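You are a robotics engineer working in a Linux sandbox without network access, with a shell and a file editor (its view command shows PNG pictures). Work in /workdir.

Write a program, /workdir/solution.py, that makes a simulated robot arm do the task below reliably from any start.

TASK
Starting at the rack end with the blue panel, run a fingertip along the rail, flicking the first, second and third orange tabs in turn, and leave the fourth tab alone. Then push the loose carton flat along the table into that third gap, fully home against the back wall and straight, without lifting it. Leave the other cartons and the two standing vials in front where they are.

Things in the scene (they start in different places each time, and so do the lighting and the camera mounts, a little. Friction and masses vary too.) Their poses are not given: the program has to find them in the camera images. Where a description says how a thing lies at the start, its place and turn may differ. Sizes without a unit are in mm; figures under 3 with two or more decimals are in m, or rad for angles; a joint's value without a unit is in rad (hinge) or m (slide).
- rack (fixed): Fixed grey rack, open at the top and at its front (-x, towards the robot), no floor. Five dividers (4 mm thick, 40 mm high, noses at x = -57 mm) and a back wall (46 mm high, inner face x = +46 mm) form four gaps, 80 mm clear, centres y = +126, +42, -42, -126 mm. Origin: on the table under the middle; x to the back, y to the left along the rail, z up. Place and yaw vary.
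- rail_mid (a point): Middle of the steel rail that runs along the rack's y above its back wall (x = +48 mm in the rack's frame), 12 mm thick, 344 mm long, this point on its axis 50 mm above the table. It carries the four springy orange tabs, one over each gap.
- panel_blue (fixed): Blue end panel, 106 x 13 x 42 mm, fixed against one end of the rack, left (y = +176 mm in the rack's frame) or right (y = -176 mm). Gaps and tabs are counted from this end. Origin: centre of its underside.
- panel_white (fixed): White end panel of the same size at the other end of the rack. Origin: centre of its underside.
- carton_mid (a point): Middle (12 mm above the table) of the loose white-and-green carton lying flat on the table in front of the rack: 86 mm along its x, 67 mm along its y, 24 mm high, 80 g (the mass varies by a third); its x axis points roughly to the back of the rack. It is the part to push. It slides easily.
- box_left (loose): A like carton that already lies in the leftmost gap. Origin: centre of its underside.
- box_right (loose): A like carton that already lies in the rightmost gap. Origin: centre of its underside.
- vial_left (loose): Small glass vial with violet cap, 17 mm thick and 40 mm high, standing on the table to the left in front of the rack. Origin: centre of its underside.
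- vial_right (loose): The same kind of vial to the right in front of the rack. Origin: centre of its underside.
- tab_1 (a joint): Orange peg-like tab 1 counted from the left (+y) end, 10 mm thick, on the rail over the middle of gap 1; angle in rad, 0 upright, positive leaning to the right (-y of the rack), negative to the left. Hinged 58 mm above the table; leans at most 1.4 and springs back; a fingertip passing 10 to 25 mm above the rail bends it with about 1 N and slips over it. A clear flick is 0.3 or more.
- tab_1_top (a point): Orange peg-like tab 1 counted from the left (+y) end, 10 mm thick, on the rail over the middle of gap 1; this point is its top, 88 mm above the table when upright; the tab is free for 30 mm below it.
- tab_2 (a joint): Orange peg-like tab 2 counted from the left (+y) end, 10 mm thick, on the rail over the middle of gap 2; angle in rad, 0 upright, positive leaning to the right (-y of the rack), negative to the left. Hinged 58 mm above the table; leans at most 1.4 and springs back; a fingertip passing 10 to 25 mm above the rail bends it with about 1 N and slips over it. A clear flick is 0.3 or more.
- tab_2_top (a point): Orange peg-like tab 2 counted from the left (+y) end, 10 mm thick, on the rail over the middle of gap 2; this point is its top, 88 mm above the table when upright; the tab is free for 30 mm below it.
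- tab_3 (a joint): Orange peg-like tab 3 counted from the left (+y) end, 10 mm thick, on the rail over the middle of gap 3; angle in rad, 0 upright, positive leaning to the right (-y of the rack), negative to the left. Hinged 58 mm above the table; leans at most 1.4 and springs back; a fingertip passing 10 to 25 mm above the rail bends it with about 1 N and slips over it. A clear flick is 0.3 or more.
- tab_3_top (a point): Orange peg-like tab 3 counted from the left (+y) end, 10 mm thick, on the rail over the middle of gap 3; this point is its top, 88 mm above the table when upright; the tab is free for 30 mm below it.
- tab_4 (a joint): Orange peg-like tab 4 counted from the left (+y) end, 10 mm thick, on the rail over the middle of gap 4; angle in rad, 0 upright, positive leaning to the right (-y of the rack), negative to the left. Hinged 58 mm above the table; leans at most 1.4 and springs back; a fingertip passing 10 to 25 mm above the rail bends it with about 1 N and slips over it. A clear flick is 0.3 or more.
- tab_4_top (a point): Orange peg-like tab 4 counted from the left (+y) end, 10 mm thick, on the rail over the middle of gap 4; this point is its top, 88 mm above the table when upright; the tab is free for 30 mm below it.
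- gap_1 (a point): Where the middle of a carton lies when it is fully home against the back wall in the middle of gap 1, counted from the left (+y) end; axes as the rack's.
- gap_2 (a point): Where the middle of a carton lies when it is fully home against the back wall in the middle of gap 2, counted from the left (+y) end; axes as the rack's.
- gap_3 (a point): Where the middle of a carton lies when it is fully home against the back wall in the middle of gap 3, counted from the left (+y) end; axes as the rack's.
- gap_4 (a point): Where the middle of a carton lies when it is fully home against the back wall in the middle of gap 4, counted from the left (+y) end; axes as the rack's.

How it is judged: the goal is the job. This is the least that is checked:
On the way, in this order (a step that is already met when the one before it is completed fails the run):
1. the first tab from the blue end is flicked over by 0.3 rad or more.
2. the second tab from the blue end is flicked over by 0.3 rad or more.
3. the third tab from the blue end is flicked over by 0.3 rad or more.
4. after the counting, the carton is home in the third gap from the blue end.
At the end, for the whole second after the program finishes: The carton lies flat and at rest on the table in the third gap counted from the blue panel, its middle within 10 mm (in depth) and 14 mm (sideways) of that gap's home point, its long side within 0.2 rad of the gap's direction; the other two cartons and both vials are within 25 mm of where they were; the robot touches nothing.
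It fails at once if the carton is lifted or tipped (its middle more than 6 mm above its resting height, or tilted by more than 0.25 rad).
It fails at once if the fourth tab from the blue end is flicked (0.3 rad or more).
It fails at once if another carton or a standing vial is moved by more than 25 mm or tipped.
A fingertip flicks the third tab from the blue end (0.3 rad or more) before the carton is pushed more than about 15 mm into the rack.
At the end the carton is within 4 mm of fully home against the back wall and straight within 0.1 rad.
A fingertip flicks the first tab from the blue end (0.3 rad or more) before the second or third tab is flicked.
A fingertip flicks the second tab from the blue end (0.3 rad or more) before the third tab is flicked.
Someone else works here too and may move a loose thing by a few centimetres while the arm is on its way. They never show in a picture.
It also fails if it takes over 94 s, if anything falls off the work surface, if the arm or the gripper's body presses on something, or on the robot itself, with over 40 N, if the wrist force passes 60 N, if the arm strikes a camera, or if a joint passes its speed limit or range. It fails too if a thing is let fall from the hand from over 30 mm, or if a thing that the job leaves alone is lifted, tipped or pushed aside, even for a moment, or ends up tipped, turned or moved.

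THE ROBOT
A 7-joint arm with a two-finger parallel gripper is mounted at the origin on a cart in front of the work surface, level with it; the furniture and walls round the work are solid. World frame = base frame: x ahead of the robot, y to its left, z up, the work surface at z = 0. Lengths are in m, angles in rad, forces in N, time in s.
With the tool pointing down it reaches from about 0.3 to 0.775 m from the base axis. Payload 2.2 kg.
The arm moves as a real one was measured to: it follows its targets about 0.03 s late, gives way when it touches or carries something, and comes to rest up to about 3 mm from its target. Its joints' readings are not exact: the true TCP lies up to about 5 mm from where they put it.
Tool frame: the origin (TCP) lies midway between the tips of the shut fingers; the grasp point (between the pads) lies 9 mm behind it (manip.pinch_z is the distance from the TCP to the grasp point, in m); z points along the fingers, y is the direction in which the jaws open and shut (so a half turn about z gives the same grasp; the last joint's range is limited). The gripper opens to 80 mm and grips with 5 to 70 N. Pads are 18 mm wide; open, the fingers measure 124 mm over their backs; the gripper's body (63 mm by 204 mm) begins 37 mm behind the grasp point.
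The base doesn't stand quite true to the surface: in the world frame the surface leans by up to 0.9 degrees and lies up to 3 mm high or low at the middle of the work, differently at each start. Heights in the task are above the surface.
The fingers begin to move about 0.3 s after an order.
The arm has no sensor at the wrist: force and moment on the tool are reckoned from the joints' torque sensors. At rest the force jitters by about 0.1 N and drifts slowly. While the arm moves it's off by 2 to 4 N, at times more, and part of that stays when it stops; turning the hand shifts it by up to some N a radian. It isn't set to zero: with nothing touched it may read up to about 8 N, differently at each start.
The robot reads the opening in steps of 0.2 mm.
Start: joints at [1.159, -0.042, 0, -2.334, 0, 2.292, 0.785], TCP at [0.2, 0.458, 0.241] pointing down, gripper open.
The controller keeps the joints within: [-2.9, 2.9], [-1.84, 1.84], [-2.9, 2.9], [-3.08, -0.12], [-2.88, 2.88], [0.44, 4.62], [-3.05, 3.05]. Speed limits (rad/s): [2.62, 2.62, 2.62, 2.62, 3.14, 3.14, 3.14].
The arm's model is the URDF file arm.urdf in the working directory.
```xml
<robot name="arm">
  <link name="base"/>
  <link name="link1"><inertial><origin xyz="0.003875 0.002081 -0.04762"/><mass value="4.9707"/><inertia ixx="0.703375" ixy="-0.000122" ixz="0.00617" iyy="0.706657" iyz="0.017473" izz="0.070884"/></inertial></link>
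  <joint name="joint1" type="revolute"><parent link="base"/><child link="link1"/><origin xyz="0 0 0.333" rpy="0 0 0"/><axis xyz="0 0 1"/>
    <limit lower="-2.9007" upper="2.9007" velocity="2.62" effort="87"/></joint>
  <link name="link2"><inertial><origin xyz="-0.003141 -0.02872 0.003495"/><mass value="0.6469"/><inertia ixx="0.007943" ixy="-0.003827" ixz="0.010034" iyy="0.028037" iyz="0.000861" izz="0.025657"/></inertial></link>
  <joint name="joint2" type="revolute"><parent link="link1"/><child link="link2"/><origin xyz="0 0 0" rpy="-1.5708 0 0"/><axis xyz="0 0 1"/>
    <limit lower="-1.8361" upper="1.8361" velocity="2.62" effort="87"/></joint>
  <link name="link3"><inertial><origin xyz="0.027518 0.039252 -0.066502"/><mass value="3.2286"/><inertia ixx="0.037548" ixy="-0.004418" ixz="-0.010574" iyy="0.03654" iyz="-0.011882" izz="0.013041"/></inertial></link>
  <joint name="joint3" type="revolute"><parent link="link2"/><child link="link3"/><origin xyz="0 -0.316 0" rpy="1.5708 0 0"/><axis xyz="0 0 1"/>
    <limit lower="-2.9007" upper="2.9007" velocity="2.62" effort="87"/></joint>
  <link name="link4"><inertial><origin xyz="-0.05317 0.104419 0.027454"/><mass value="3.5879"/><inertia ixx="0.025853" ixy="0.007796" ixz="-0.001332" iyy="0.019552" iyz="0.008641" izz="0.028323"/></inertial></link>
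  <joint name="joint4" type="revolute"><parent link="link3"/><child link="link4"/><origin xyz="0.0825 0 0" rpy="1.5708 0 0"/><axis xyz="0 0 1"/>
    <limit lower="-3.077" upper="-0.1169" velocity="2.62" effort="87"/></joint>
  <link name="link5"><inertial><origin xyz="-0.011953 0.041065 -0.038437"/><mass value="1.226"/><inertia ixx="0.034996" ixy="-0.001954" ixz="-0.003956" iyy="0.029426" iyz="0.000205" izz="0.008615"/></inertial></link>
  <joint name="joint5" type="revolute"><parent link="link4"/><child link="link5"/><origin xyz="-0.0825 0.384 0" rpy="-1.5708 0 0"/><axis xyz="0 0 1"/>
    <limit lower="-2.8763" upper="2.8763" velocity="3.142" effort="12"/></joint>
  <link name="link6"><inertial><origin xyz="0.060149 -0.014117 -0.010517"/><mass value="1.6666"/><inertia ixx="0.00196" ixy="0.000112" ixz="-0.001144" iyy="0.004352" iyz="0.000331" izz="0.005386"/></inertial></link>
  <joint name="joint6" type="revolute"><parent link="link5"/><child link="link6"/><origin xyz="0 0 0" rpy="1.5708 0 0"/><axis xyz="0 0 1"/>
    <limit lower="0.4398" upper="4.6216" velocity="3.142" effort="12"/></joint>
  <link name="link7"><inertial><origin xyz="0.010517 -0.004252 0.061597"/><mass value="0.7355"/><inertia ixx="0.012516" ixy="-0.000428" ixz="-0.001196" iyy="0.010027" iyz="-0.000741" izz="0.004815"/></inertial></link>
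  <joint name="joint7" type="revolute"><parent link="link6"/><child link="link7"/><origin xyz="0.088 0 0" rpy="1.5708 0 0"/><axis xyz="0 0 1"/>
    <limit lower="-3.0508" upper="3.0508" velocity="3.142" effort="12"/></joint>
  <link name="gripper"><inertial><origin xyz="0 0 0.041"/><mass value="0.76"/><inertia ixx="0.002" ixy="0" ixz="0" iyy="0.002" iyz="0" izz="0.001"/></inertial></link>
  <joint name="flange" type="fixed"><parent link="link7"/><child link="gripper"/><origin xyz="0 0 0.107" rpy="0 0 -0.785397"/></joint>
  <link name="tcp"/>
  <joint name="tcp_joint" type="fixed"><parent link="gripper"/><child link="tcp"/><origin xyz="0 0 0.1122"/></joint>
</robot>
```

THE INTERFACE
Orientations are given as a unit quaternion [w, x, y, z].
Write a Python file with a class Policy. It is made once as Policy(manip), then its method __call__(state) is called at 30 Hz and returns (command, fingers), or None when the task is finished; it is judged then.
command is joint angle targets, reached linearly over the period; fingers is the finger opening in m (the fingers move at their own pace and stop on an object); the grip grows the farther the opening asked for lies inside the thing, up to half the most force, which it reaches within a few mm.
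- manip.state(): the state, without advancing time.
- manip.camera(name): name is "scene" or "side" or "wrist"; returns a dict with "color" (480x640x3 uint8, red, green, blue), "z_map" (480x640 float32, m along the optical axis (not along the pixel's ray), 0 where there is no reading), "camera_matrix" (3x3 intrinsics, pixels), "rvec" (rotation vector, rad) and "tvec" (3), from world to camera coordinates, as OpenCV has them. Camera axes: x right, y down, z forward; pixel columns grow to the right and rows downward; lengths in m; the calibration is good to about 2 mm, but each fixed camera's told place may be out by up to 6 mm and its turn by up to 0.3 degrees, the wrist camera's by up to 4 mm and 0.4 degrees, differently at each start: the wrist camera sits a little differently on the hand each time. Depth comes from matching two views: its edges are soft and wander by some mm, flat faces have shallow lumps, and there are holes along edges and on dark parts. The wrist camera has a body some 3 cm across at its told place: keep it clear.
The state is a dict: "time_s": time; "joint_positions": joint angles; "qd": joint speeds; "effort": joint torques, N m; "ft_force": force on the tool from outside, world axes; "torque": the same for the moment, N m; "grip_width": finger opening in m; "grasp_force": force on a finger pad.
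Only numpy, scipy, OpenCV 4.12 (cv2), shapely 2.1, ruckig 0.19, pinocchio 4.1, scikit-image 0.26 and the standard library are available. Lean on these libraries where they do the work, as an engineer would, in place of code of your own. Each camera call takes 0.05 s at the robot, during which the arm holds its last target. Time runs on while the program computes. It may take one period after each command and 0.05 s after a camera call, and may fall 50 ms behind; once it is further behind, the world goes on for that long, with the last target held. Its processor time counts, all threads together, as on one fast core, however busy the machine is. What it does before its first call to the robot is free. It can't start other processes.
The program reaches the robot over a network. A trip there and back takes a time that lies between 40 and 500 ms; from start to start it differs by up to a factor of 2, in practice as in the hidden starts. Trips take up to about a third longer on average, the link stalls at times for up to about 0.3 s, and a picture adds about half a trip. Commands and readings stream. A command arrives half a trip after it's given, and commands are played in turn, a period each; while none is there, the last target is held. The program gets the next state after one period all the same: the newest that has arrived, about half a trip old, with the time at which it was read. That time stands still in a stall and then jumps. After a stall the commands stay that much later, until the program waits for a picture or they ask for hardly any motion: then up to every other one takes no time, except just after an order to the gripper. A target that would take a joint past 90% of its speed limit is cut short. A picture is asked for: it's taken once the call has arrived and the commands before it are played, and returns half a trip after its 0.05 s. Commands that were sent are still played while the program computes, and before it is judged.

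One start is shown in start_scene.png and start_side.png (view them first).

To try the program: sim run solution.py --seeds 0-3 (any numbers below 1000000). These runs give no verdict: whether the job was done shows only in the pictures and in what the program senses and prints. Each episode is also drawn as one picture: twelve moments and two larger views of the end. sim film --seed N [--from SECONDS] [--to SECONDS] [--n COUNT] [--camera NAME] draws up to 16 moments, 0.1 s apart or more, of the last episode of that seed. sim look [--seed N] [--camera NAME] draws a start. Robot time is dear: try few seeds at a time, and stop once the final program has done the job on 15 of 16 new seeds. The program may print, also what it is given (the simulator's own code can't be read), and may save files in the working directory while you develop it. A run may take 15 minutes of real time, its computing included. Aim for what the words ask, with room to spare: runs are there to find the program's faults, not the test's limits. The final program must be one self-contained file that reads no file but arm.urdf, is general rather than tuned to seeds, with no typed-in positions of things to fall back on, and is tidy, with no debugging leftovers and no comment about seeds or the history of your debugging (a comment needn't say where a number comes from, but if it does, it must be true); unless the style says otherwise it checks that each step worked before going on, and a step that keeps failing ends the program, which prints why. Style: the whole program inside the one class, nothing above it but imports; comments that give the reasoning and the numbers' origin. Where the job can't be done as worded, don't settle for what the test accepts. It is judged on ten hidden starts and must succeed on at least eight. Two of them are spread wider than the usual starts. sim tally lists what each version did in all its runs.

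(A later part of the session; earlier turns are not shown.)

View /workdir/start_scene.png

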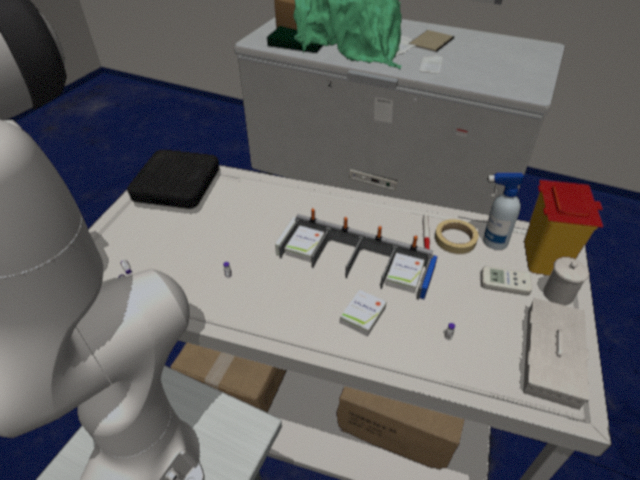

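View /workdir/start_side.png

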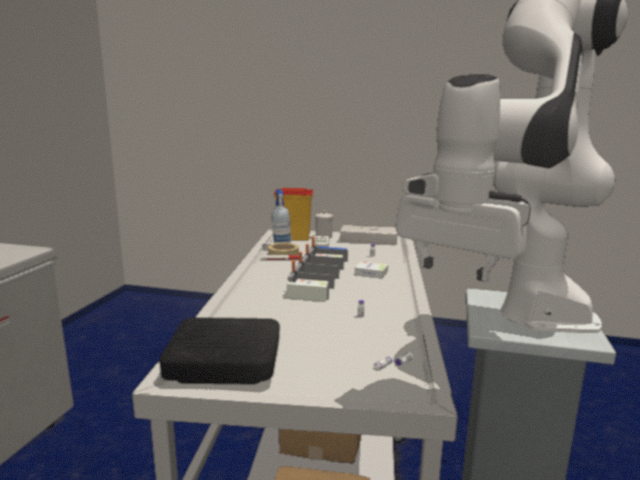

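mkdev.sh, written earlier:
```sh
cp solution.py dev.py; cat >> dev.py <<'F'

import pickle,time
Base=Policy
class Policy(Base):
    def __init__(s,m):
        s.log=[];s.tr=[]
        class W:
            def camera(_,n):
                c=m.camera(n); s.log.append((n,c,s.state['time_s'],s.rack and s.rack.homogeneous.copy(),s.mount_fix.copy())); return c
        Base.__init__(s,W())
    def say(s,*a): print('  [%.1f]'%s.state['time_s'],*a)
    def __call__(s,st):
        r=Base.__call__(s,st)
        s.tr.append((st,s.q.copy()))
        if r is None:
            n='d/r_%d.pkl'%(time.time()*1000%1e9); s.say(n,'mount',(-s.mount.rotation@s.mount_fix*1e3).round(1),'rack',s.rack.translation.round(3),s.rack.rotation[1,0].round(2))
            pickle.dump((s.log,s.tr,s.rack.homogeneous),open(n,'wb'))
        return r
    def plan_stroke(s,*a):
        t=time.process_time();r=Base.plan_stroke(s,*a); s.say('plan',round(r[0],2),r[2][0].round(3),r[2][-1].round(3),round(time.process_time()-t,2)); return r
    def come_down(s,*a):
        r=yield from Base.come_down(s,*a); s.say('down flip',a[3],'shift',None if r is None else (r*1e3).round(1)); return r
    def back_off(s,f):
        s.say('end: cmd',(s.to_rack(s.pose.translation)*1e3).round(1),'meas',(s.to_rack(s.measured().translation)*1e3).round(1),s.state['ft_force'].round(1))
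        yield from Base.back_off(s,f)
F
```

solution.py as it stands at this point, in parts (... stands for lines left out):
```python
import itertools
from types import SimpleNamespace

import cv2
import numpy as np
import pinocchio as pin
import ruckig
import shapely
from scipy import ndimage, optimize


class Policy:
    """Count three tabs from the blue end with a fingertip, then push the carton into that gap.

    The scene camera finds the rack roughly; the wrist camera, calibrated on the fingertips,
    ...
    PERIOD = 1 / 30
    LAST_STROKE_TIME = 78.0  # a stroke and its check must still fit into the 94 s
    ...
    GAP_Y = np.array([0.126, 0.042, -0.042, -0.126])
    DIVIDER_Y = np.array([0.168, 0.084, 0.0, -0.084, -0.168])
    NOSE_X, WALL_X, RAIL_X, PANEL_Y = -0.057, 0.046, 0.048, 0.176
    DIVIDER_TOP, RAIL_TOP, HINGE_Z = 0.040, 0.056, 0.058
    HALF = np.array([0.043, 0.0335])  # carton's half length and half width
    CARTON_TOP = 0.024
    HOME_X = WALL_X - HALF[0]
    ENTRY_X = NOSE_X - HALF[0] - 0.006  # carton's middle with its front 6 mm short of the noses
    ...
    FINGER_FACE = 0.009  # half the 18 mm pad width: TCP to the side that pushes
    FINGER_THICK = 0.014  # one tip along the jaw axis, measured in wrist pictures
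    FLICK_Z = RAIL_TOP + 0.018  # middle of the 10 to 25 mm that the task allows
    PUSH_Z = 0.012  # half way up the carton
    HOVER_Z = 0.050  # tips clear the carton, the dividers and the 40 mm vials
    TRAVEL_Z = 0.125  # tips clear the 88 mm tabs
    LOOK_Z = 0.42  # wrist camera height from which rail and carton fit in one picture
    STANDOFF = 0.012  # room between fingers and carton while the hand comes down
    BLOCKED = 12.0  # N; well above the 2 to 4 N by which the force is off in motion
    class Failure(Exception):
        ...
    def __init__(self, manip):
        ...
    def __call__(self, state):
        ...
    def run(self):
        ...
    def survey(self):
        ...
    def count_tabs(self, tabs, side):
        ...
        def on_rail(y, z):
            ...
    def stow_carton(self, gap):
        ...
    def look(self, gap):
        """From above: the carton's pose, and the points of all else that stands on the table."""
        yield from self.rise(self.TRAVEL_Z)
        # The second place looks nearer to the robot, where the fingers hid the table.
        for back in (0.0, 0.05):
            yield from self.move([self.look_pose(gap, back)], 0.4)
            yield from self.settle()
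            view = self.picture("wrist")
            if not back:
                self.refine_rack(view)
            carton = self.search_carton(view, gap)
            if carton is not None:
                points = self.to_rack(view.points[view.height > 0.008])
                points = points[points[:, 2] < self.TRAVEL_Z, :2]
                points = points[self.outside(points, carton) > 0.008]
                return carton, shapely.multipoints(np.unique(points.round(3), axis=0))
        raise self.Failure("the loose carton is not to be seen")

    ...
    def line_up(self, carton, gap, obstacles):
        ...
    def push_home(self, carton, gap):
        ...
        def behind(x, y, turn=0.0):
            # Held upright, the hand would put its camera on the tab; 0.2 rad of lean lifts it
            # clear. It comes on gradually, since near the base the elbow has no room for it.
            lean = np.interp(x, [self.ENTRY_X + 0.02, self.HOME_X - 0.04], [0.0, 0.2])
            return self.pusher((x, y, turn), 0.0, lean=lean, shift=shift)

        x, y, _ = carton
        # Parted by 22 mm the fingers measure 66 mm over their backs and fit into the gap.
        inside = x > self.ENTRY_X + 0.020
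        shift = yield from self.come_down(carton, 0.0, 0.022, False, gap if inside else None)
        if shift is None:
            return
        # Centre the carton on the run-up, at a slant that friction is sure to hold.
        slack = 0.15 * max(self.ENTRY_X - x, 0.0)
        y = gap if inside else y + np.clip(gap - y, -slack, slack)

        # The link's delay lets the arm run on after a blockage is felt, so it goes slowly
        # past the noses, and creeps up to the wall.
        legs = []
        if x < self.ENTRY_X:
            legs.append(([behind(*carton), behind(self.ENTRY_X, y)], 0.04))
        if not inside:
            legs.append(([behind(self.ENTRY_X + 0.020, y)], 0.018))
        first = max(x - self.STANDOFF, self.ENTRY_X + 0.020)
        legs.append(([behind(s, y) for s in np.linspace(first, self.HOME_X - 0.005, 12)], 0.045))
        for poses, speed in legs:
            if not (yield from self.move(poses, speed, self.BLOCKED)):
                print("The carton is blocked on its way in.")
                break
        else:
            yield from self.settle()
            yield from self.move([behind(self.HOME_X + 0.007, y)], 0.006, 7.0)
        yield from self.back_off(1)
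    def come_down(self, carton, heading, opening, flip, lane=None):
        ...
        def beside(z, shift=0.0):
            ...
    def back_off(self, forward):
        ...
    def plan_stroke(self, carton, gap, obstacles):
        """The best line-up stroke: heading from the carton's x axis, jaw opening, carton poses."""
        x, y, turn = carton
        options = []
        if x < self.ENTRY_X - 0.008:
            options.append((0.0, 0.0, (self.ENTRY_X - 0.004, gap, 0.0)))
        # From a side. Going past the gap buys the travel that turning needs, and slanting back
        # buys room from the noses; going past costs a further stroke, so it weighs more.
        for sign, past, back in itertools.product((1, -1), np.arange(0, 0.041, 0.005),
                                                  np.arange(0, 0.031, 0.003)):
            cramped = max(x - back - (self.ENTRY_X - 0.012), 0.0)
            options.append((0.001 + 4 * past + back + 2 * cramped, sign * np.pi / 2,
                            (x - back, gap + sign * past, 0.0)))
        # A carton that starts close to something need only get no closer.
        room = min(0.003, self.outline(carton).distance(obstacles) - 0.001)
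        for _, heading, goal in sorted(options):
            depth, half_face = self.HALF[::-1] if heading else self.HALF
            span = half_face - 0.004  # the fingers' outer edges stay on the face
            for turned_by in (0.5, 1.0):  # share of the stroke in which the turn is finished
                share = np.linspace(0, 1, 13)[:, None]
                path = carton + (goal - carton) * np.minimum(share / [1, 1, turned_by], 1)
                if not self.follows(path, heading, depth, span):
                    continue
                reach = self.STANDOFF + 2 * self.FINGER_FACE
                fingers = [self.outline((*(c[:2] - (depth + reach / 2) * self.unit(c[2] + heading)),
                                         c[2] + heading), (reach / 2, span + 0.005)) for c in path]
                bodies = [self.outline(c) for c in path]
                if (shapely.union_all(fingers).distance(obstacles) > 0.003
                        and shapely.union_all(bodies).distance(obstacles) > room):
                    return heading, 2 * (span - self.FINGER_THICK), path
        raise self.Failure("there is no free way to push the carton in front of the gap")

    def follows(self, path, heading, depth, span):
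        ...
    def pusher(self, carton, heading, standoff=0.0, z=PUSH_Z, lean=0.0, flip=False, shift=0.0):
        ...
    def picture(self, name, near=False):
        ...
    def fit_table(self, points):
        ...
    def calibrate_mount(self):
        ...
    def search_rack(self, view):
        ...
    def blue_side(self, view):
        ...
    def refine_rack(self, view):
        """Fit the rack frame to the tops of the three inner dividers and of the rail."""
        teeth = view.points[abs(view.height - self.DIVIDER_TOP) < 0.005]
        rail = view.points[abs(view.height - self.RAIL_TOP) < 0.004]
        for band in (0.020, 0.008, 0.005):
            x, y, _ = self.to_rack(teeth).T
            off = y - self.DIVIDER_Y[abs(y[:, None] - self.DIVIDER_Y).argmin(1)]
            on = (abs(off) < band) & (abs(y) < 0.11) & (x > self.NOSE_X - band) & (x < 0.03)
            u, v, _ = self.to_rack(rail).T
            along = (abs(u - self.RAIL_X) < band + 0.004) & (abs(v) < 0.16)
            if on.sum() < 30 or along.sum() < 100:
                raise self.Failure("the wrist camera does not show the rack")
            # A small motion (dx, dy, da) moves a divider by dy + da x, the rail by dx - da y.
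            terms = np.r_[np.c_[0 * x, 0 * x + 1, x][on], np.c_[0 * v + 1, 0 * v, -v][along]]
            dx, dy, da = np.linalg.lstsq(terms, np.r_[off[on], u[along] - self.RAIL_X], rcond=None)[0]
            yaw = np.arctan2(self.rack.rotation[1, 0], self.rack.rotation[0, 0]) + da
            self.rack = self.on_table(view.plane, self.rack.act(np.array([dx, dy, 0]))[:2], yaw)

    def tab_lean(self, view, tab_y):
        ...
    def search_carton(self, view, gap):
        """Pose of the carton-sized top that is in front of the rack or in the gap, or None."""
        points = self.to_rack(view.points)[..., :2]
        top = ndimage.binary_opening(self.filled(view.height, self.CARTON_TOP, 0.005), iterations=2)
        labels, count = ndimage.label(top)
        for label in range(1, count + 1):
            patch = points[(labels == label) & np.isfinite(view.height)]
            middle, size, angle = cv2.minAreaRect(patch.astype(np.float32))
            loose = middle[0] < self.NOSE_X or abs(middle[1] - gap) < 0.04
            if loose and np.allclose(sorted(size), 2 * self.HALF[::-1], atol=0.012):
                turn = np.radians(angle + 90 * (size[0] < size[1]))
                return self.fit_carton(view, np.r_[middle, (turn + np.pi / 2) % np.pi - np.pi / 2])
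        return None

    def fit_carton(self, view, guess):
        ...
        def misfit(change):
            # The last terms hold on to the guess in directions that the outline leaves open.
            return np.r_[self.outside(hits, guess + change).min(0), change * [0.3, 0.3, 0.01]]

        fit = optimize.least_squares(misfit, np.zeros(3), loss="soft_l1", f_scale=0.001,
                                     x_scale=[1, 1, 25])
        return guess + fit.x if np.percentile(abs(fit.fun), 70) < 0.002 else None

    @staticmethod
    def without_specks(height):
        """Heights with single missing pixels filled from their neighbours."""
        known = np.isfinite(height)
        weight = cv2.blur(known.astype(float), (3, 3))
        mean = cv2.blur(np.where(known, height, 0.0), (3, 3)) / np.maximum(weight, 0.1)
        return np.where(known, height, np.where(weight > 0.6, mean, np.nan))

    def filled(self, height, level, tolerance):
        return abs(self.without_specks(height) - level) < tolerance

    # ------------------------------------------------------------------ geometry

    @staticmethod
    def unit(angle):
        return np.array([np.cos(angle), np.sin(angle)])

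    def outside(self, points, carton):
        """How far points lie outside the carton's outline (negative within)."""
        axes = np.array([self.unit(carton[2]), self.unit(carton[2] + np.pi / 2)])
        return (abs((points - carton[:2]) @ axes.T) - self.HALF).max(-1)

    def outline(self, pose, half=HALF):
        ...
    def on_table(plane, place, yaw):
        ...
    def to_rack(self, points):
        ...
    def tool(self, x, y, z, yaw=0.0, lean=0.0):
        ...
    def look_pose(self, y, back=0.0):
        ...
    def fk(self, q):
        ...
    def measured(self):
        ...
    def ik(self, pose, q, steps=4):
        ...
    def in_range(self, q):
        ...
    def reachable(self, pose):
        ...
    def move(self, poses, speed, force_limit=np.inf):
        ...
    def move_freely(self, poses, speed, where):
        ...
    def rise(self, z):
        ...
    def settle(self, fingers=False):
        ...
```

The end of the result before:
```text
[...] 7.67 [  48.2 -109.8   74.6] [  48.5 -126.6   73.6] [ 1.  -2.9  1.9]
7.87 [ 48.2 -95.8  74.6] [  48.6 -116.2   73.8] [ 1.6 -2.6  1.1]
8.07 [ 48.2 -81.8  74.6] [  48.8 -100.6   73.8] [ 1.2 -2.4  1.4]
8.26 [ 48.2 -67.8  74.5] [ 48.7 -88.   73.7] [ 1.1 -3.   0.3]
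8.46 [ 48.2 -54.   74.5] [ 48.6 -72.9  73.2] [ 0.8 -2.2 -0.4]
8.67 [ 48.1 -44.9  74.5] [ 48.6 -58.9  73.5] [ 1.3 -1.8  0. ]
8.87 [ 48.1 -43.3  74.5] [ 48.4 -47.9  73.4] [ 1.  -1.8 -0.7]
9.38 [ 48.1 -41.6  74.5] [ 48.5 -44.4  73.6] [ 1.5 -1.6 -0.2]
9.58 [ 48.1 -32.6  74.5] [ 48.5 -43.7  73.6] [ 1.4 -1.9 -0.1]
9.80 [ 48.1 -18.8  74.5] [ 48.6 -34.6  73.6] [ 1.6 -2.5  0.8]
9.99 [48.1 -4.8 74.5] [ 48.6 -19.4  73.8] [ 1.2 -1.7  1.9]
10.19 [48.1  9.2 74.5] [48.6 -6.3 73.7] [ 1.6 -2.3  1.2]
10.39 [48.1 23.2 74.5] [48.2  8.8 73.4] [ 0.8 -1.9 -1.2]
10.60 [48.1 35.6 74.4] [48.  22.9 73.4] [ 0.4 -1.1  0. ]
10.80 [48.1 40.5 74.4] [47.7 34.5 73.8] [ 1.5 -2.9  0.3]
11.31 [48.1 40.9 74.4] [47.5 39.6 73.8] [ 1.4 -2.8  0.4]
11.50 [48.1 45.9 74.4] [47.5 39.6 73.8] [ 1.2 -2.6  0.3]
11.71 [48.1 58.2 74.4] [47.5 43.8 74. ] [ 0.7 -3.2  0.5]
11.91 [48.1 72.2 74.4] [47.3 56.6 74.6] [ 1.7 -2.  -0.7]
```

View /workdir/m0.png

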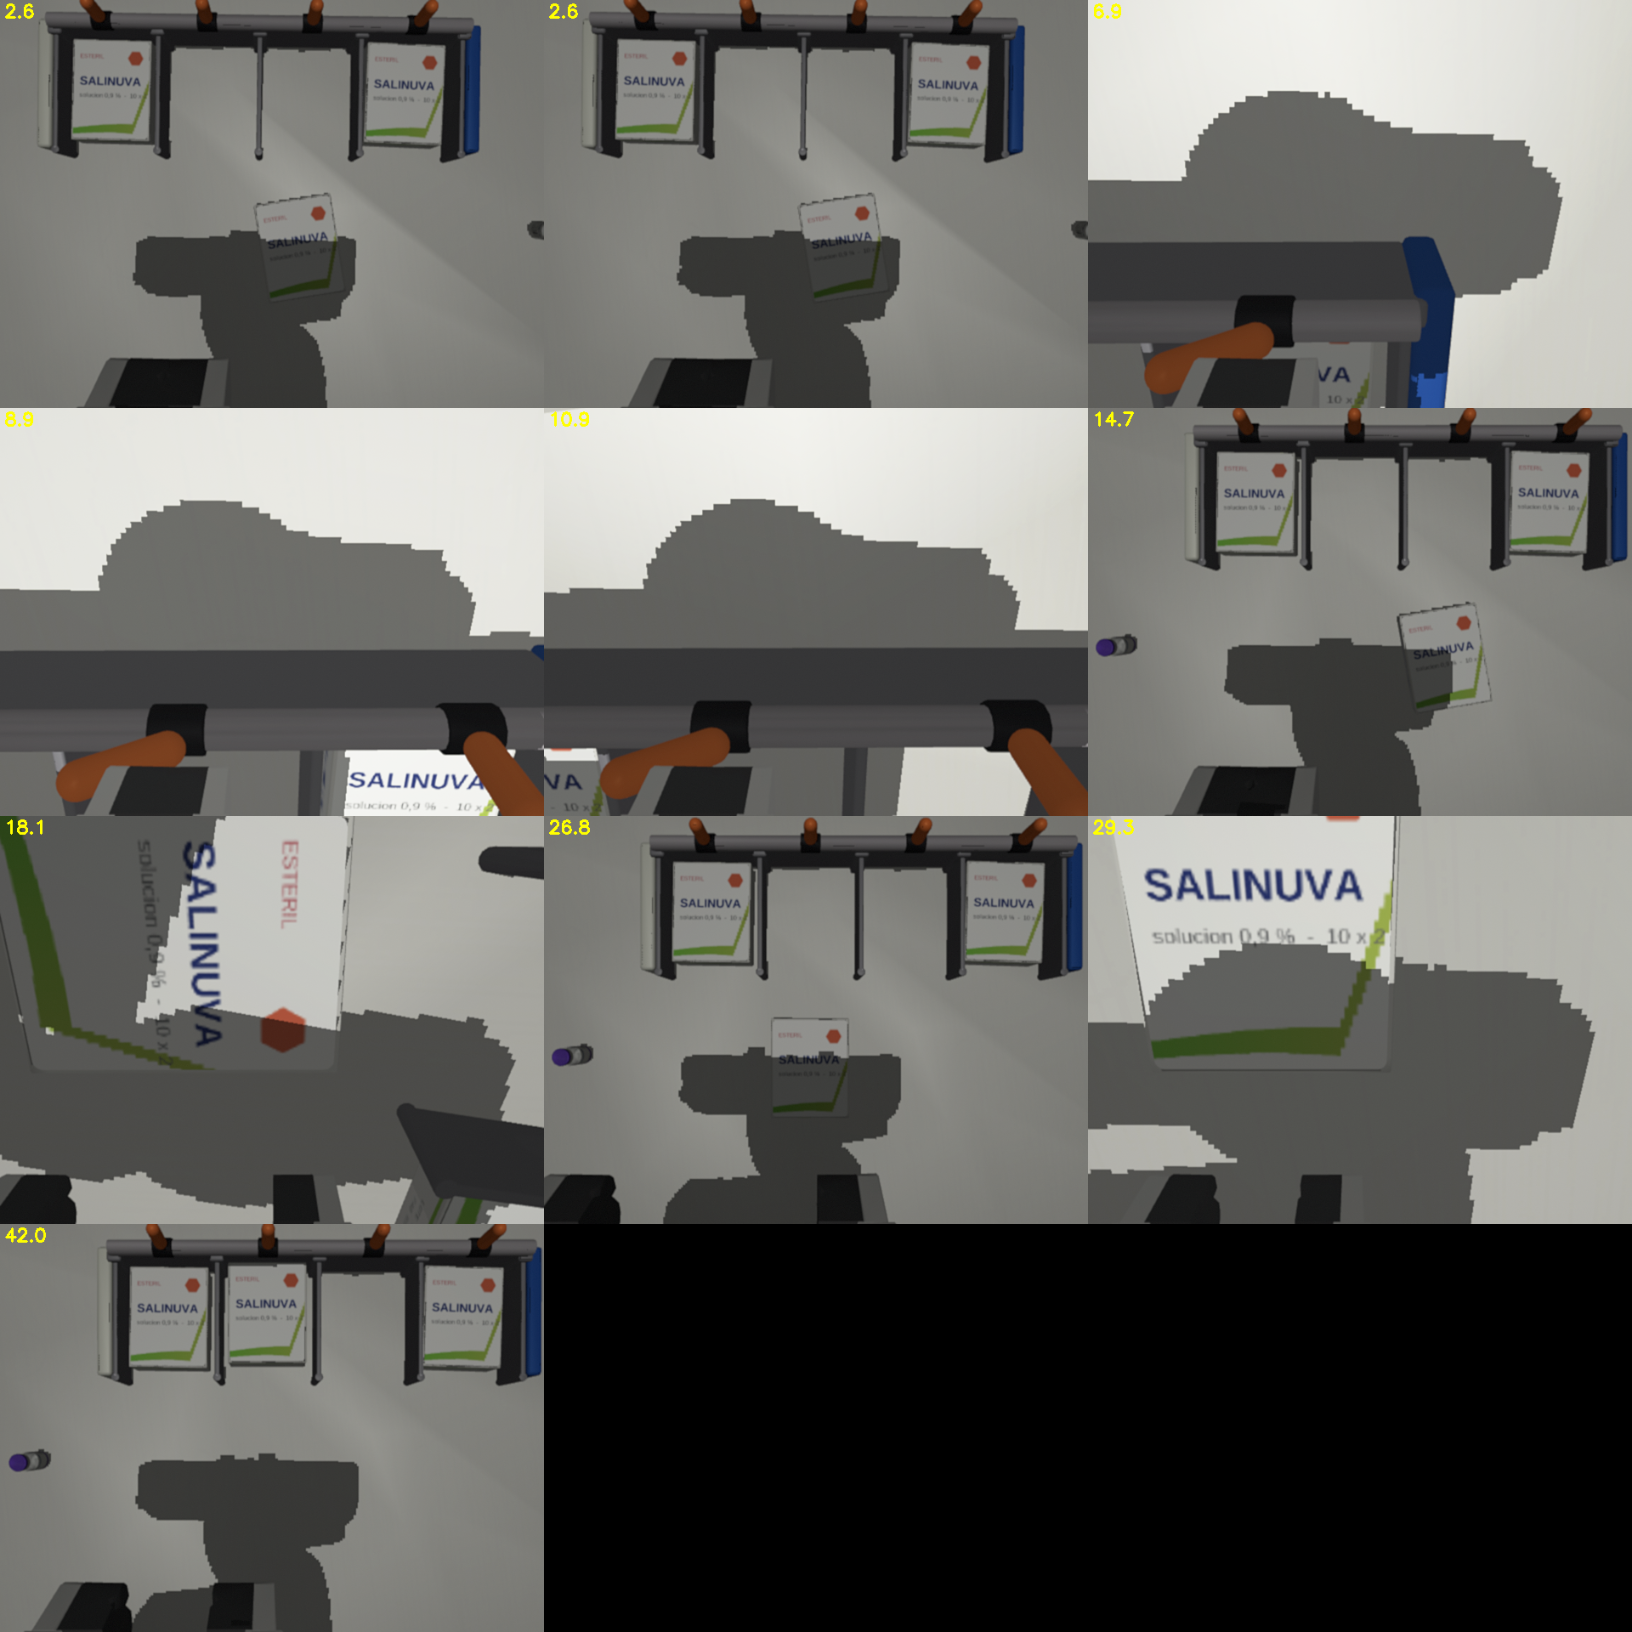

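```bash
cd /workdir; python - <<'E'
s=open('solution.py').read()
def R(a,b):
    global s
    assert s.count(a)==1,a
    s=s.replace(a,b)
R("""        rail = view.points[abs(view.height - self.RAIL_TOP) < 0.004]
""","""        # The round rail shows its near side: on average its axis lies 4 mm further along the rays.
        rail = (view.points + 0.004 * view.rays)[abs(view.height - self.RAIL_TOP) < 0.004]
""")
R("""            yield from self.move([behind(self.HOME_X + 0.007, y)], 0.006, 7.0)
""","""            # The arm gives way by about 2 N/mm, so even an unfelt wall is pressed only lightly.
            yield from self.move([behind(self.HOME_X + 0.010, y)], 0.006, 5.0)
""")
R("import shapely\n","")
R("""                points = self.to_rack(view.points[view.height > 0.008])
                points = points[points[:, 2] < self.TRAVEL_Z, :2]
                points = points[self.outside(points, carton) > 0.008]
                return carton, shapely.multipoints(np.unique(points.round(3), axis=0))
""","""                return carton, self.obstacles(view, carton)
""")
R('''    @staticmethod
    def without_specks''','''    def obstacles(self, view, carton):
        """Points (x, y) of whatever the carton or the lowered fingers could run into."""
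        points = self.to_rack(view.points[(view.height > self.PUSH_Z) & (view.height < self.TRAVEL_Z)])
        points = np.unique((points[:, :2] / 0.002).round(), axis=0) * 0.002
        # Soft edges blur the carton and the rack, so the dividers come from their known shape.
        points = points[(self.outside(points, carton) > 0.008)
                        & ((points[:, 0] < self.NOSE_X - 0.012) | (abs(points[:, 1]) > self.PANEL_Y))]
        dividers = itertools.product(np.arange(self.NOSE_X, self.WALL_X, 0.003),
                                     np.r_[self.DIVIDER_Y - 0.002, self.DIVIDER_Y + 0.002])
        return np.r_[points, list(dividers)]

    @staticmethod
    def without_specks''')
R("""        room = min(0.003, self.outline(carton).distance(obstacles) - 0.001)
""","""        room = min(0.003, self.outside(obstacles, carton).min() - 0.0005)
""")
R("""                reach = self.STANDOFF + 2 * self.FINGER_FACE
                fingers = [self.outline((*(c[:2] - (depth + reach / 2) * self.unit(c[2] + heading)),
                                         c[2] + heading), (reach / 2, span + 0.005)) for c in path]
                bodies = [self.outline(c) for c in path]
                if (shapely.union_all(fingers).distance(obstacles) > 0.003
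                        and shapely.union_all(bodies).distance(obstacles) > room):
                    return""","""                # The fingers take up a strip along the face, from their standoff to contact.
                strip = np.array([self.STANDOFF / 2 + self.FINGER_FACE, span + 0.003])
                fingers = [np.r_[c[:2] - (depth + strip[0]) * self.unit(c[2] + heading), c[2] + heading]
                           for c in path]
                if (all(self.outside(obstacles, c).min() > room for c in path)
                        and all(self.outside(obstacles, f, strip).min() > 0.002 for f in fingers)):
                    return""")
a=s.index("    def outside(");b=s.index("    @staticmethod\n    def on_table")
s=s[:a]+'''    def outside(self, points, pose, half=HALF):
        """How far points lie outside a rectangle, by default the carton's (negative within)."""
        axes = np.array([self.unit(pose[2]), self.unit(pose[2] + np.pi / 2)])
        return (abs((points - pose[:2]) @ axes.T) - half).max(-1)

'''+s[b:]
R("ndimage.binary_opening(self.filled(view.height, self.CARTON_TOP, 0.005), iterations=2)","ndimage.binary_opening(abs(self.without_specks(view.height) - self.CARTON_TOP) < 0.005,\n                                     iterations=2)")
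R('''    def filled(self, height, level, tolerance):
        return abs(self.without_specks(height) - level) < tolerance

''','')
open('solution.py','w').write(s)
E
cat > cov.py <<'E'
import numpy as np,itertools,time
from solution import Policy
p=Policy(None)
ob=np.array(list(itertools.product(np.arange(p.NOSE_X,p.WALL_X,.003),np.r_[p.DIVIDER_Y-.002,p.DIVIDER_Y+.002])))
tm=0
for x in [-.17,-.135,-.12,-.112,-.106,-.101,-.095]:
  print('x',x)
  for th in [-.6,-.3,-.1,0,.1,.3,.6]:
    row=''
    for y in np.arange(-.12,.141,.006):
        c=np.array([x,y,th]);n=0
        if p.outside(ob,c).min()<0: row+=' ';continue
        try:
            while abs(c[1]-.042)+.043*abs(c[2])>.0045 and n<5:
                t=time.time();h,o,path=p.plan_stroke(c,.042,ob);tm=max(tm,time.time()-t);c=path[-1];n+=1
            row+=str(n)
        except p.Failure: row+='X'
    print('%5.1f'%th,row)
print(tm)
E
python cov.py; sh mkdev.sh; sim run dev.py --seeds 20-25 | grep -v -e drawn -e 'bent by'
```

```text
x -0.17
 -0.6 XXXXXXXXXXXXXXXXXXXXXXX222222211111111111111
 -0.3 11111111111111111111111112111111111111111111
 -0.1 11111111111111111111111111101111111111111111
  0.0 11111111111111111111111111101111111111111111
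  0.1 11111111111111111111111111101111111111111111
  0.3 11111111111111111111111111111211111111111111
  0.6 11111111111111111111111112222222XXXXXXXXXXXX
x -0.135
 -0.6 XXXXXXXXXXXXXXXXXXXXXXX222222211111111111111
 -0.3 11111111111111111111111112221111111111111111
 -0.1 11111111111111111111111111101111111111111111
  0.0 11111111111111111111111111101111111111111111
  0.1 11111111111111111111111111101111111111111111
  0.3 11111111111111111111111111122211111111111111
  0.6 11111111111111111111111112222222XXXXXXXXXXXX
x -0.12
 -0.6 XXXXXXXXXXXXXXXXXXXXXXX22222XXXX1111111111XX
 -0.3 11111111111111111111111112222111111111111111
 -0.1 11111111111111111111111111101111111111111111
  0.0 11111111111111111111111111101111111111111111
  0.1 11111111111111111111111111101111111111111111
  0.3 11111111111111111111111111222211111111111111
  0.6 111111111XXXX1111111111XXXX22222XXXXXXXXXXXX
x -0.112
 -0.6 XXXXXXXXXXXXXXXXXXXXXXX2222XXXXXXX1111111XXX
 -0.3 1111111111111111111111111222221111111111XXXX
 -0.1 11111111111111111111111111101111111111111111
  0.0 11111111111111111111111111101111111111111111
  0.1 11111111111111111111111111101111111111111111
  0.3 X1111111111XXXX11111111112222211111111111111
  0.6 1111111XXXXXXX1111111XXXXXXX2222XXXXXXXXXXXX
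x -0.106
 -0.6 XXXXX   XXXXXXXXXXX   X2222XXXXXX   11111XXX
 -0.3 X21  1111111112X2  111111222XXX  111111XXXXX
 -0.1 11111111111111111111111111101111111111XXX111
  0.0 11111111111111111111111111101111111111111111
  0.1 XXX11111111111XXX111111111101111111111111111
  0.3 XX111111  XXXXXX111111  XXX222111111  2X2111
  0.6 1111X   XXXXXX11111   XXXXXX2222X   XXXXXXXX
x -0.101
 -0.6 XXXX     XXXXXXXXX     222XXXXXX     111XXXX
 -0.3 XXX    11112XXXXX    11122XXXXX    1111XXXXX
 -0.1 X     11111111X     11111120X     1111XXXXX 
  0.0 11111111111111111111111111101111111111111111
  0.1 XXX1111     XXXXX1111     X02111111     X111
  0.3 XX1111    XXXXXX1111    XXXXX22111    XXXXX2
  0.6 XXXX     XXXXXX111     XXXXXX222     XXXXXXX
x -0.095
 -0.6 XXXX      XXXXXXXX      2XXXXXXX      1XXXXX
 -0.3 XX         XXXXX         XXXXX         XXXXX
 -0.1 X            XX            0X            XX 
  0.0 X           XXX           X0X           XXX 
  0.1             XX            X0            XX  
  0.3 XX         XXXXX         XXXXX         XXXXX
  0.6 XXX      XXXXXXX1      XXXXXXX2      XXXXXXX
0.0657656192779541
seed 20: ran (42.51 s, 0.08 s of it while the program computed)
  peaks (forces smoothed over 0.04 s; joint_speed as a share of its limit): {'wrist_N': 9.08, 'joint_speed': 0.61}
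  printed:
    Carton 140.9 mm from home, 51.7 mm sideways, turned 0.086 rad.
      [14.3] plan -1.57 [-0.138  0.01   0.086] [-0.138 -0.042  0.   ] 0.0
      [19.0] down flip False shift [ 1.6  0.2 -1.2]
      [21.4] end: cmd [-136.9    0.3   11.6] meas [-136.2    0.9   10.5] [  6.5 -10.7   0. ]
    Carton 140.9 mm from home, -0.2 mm sideways, turned 0.005 rad.
      [29.5] down flip False shift [ 1.   1.2 -2.2]
      [37.6] end: cmd [-41.6 -40.8   8. ] meas [-45.7 -41.3   8.3] [ 2.3 -3.1  3.8]
    Carton -0.3 mm from home, 0.3 mm sideways, turned 0.014 rad.
    Done: the carton is home.
      [41.1] d/r_217863750.pkl mount [-0.6 -0.1 -2.8] rack [ 0.564  0.031 -0.003] 0.01
seed 21: ran (41.9 s, 0.12 s of it while the program computed)
  peaks (forces smoothed over 0.04 s; joint_speed as a share of its limit): {'wrist_N': 6.7, 'joint_speed': 0.58}
  printed:
    Carton 141.1 mm from home, 31.5 mm sideways, turned -0.099 rad.
      [14.5] plan -1.57 [-0.138 -0.011 -0.099] [-0.138 -0.042  0.   ] 0.0
      [19.3] down flip False shift [0.1 1.3 0.6]
      [21.4] end: cmd [-138.6    1.6   13.6] meas [-137.7    1.8   12.4] [-3.8 -1.1 -0.5]
    Carton 141.5 mm from home, -0.7 mm sideways, turned -0.006 rad.
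      [29.2] down flip False shift [-0.   2.6 -1.2]
      [36.9] end: cmd [-43.9 -39.4   9.1] meas [-47.5 -40.2   9.3] [-5.5  0.5  3.7]
    Carton 0.2 mm from home, -0.7 mm sideways, turned 0.007 rad.
    Done: the carton is home.
      [40.5] d/r_217863094.pkl mount [ 0.  -0.5 -1.7] rack [ 0.57  -0.057 -0.002] -0.09
seed 22: ran (43.12 s, 0.07 s of it while the program computed)
  peaks (forces smoothed over 0.04 s; joint_speed as a share of its limit): {'wrist_N': 7.02, 'joint_speed': 0.62}
  printed:
    Carton 146.0 mm from home, -35.5 mm sideways, turned 0.072 rad.
      [14.9] plan 1.57 [-0.143 -0.078  0.072] [-0.143 -0.042  0.   ] 0.0
      [19.8] down flip False shift [-1.4  1.4 -0.8]
      [22.0] end: cmd [-145.1  -82.3   12.1] meas [-144.1  -83.6   10.6] [ 0.3 -3.  -3.1]
    Carton 146.2 mm from home, 0.4 mm sideways, turned 0.007 rad.
      [30.1] down flip False shift [-0.6  1.4 -0.7]
      [37.9] end: cmd [-44.4 -40.6   9.5] meas [-48.2 -40.8   9.7] [-4.7  0.8 -1.9]
    Carton 0.1 mm from home, 1.1 mm sideways, turned 0.011 rad.
    Done: the carton is home.
      [41.6] d/r_217865562.pkl mount [-2.9  0.   0. ] rack [ 0.639  0.085 -0.005] 0.05
seed 23: ran (42.75 s, 0.07 s of it while the program computed)
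  peaks (forces smoothed over 0.04 s; joint_speed as a share of its limit): {'wrist_N': 9.65, 'joint_speed': 0.75}
  printed:
    Carton 141.2 mm from home, -34.5 mm sideways, turned 0.196 rad.
      [14.7] plan 1.57 [-0.138  0.007  0.196] [-0.138  0.042  0.   ] 0.0
      [19.6] down flip False shift [ 1.3  2.  -0.5]
      [21.9] end: cmd [-137.5    2.1   12.5] meas [-136.7    1.4   11.2] [-2.9  3.1  1.2]
    Carton 141.4 mm from home, 0.4 mm sideways, turned 0.002 rad.
      [29.8] down flip False shift [ 1.8  0.7 -0.6]
      [37.5] end: cmd [-41.4  42.7   9.6] meas [-45.7  42.2   9.9] [-11.8  -5.8   3. ]
    Carton 0.0 mm from home, -0.8 mm sideways, turned -0.004 rad.
    Done: the carton is home.
      [41.3] d/r_217864878.pkl mount [-1.6 -0.1 -3.9] rack [ 0.566 -0.074 -0.   ] -0.09
seed 24: ran (39.46 s)
  peaks (forces smoothed over 0.04 s; joint_speed as a share of its limit): {'wrist_N': 8.36, 'joint_speed': 0.6}
  printed:
    Carton 143.1 mm from home, -3.3 mm sideways, turned -0.194 rad.
      [14.4] plan 0.0 [-0.14   0.039 -0.194] [-0.11   0.042  0.   ] 0.0
      [18.4] down flip False shift [-1.   0.8 -1.2]
      [20.4] end: cmd [-162.4   43.5   10.5] meas [-163.3   42.3   10.9] [0.7 0.4 1.5]
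    Carton 113.0 mm from home, -0.1 mm sideways, turned 0.002 rad.
      [27.6] down flip False shift [-0.7  0.9 -1.2]
      [34.6] end: cmd [-44.   42.9   9. ] meas [-48.3  42.5   9.3] [-4.7  1.3  4.4]
    Carton -0.5 mm from home, 0.5 mm sideways, turned -0.001 rad.
    Done: the carton is home.
      [38.0] d/r_217902569.pkl mount [ 1.6 -3.   0.1] rack [0.607 0.084 0.001] 0.01
seed 25: ran (41.09 s, 0.05 s of it while the program computed)
  peaks (forces smoothed over 0.04 s; joint_speed as a share of its limit): {'wrist_N': 8.8, 'joint_speed': 0.6}
  printed:
    Carton 146.0 mm from home, -10.4 mm sideways, turned 0.004 rad.
      [15.2] plan 0.0 [-0.143  0.032  0.004] [-0.11   0.042  0.   ] 0.0
      [19.3] down flip False shift [-1.   0.1 -0.8]
      [21.5] end: cmd [-162.5   43.3   11. ] meas [-163.4   41.6   11.3] [ 0.6 -2.3  0.6]
    Carton 113.4 mm from home, -0.9 mm sideways, turned 0.002 rad.
      [28.7] down flip False shift [-0.6  0.4 -0.8]
      [35.9] end: cmd [-43.7  42.2   9.5] meas [-48.3  41.8   9.6] [-4.1 -1.6  3.7]
    Carton -0.1 mm from home, 0.3 mm sideways, turned 0.004 rad.
    Done: the carton is home.
      [39.6] d/r_217904195.pkl mount [-3.  -2.7 -1.6] rack [ 0.612  0.008 -0.003] -0.02
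6 run
```

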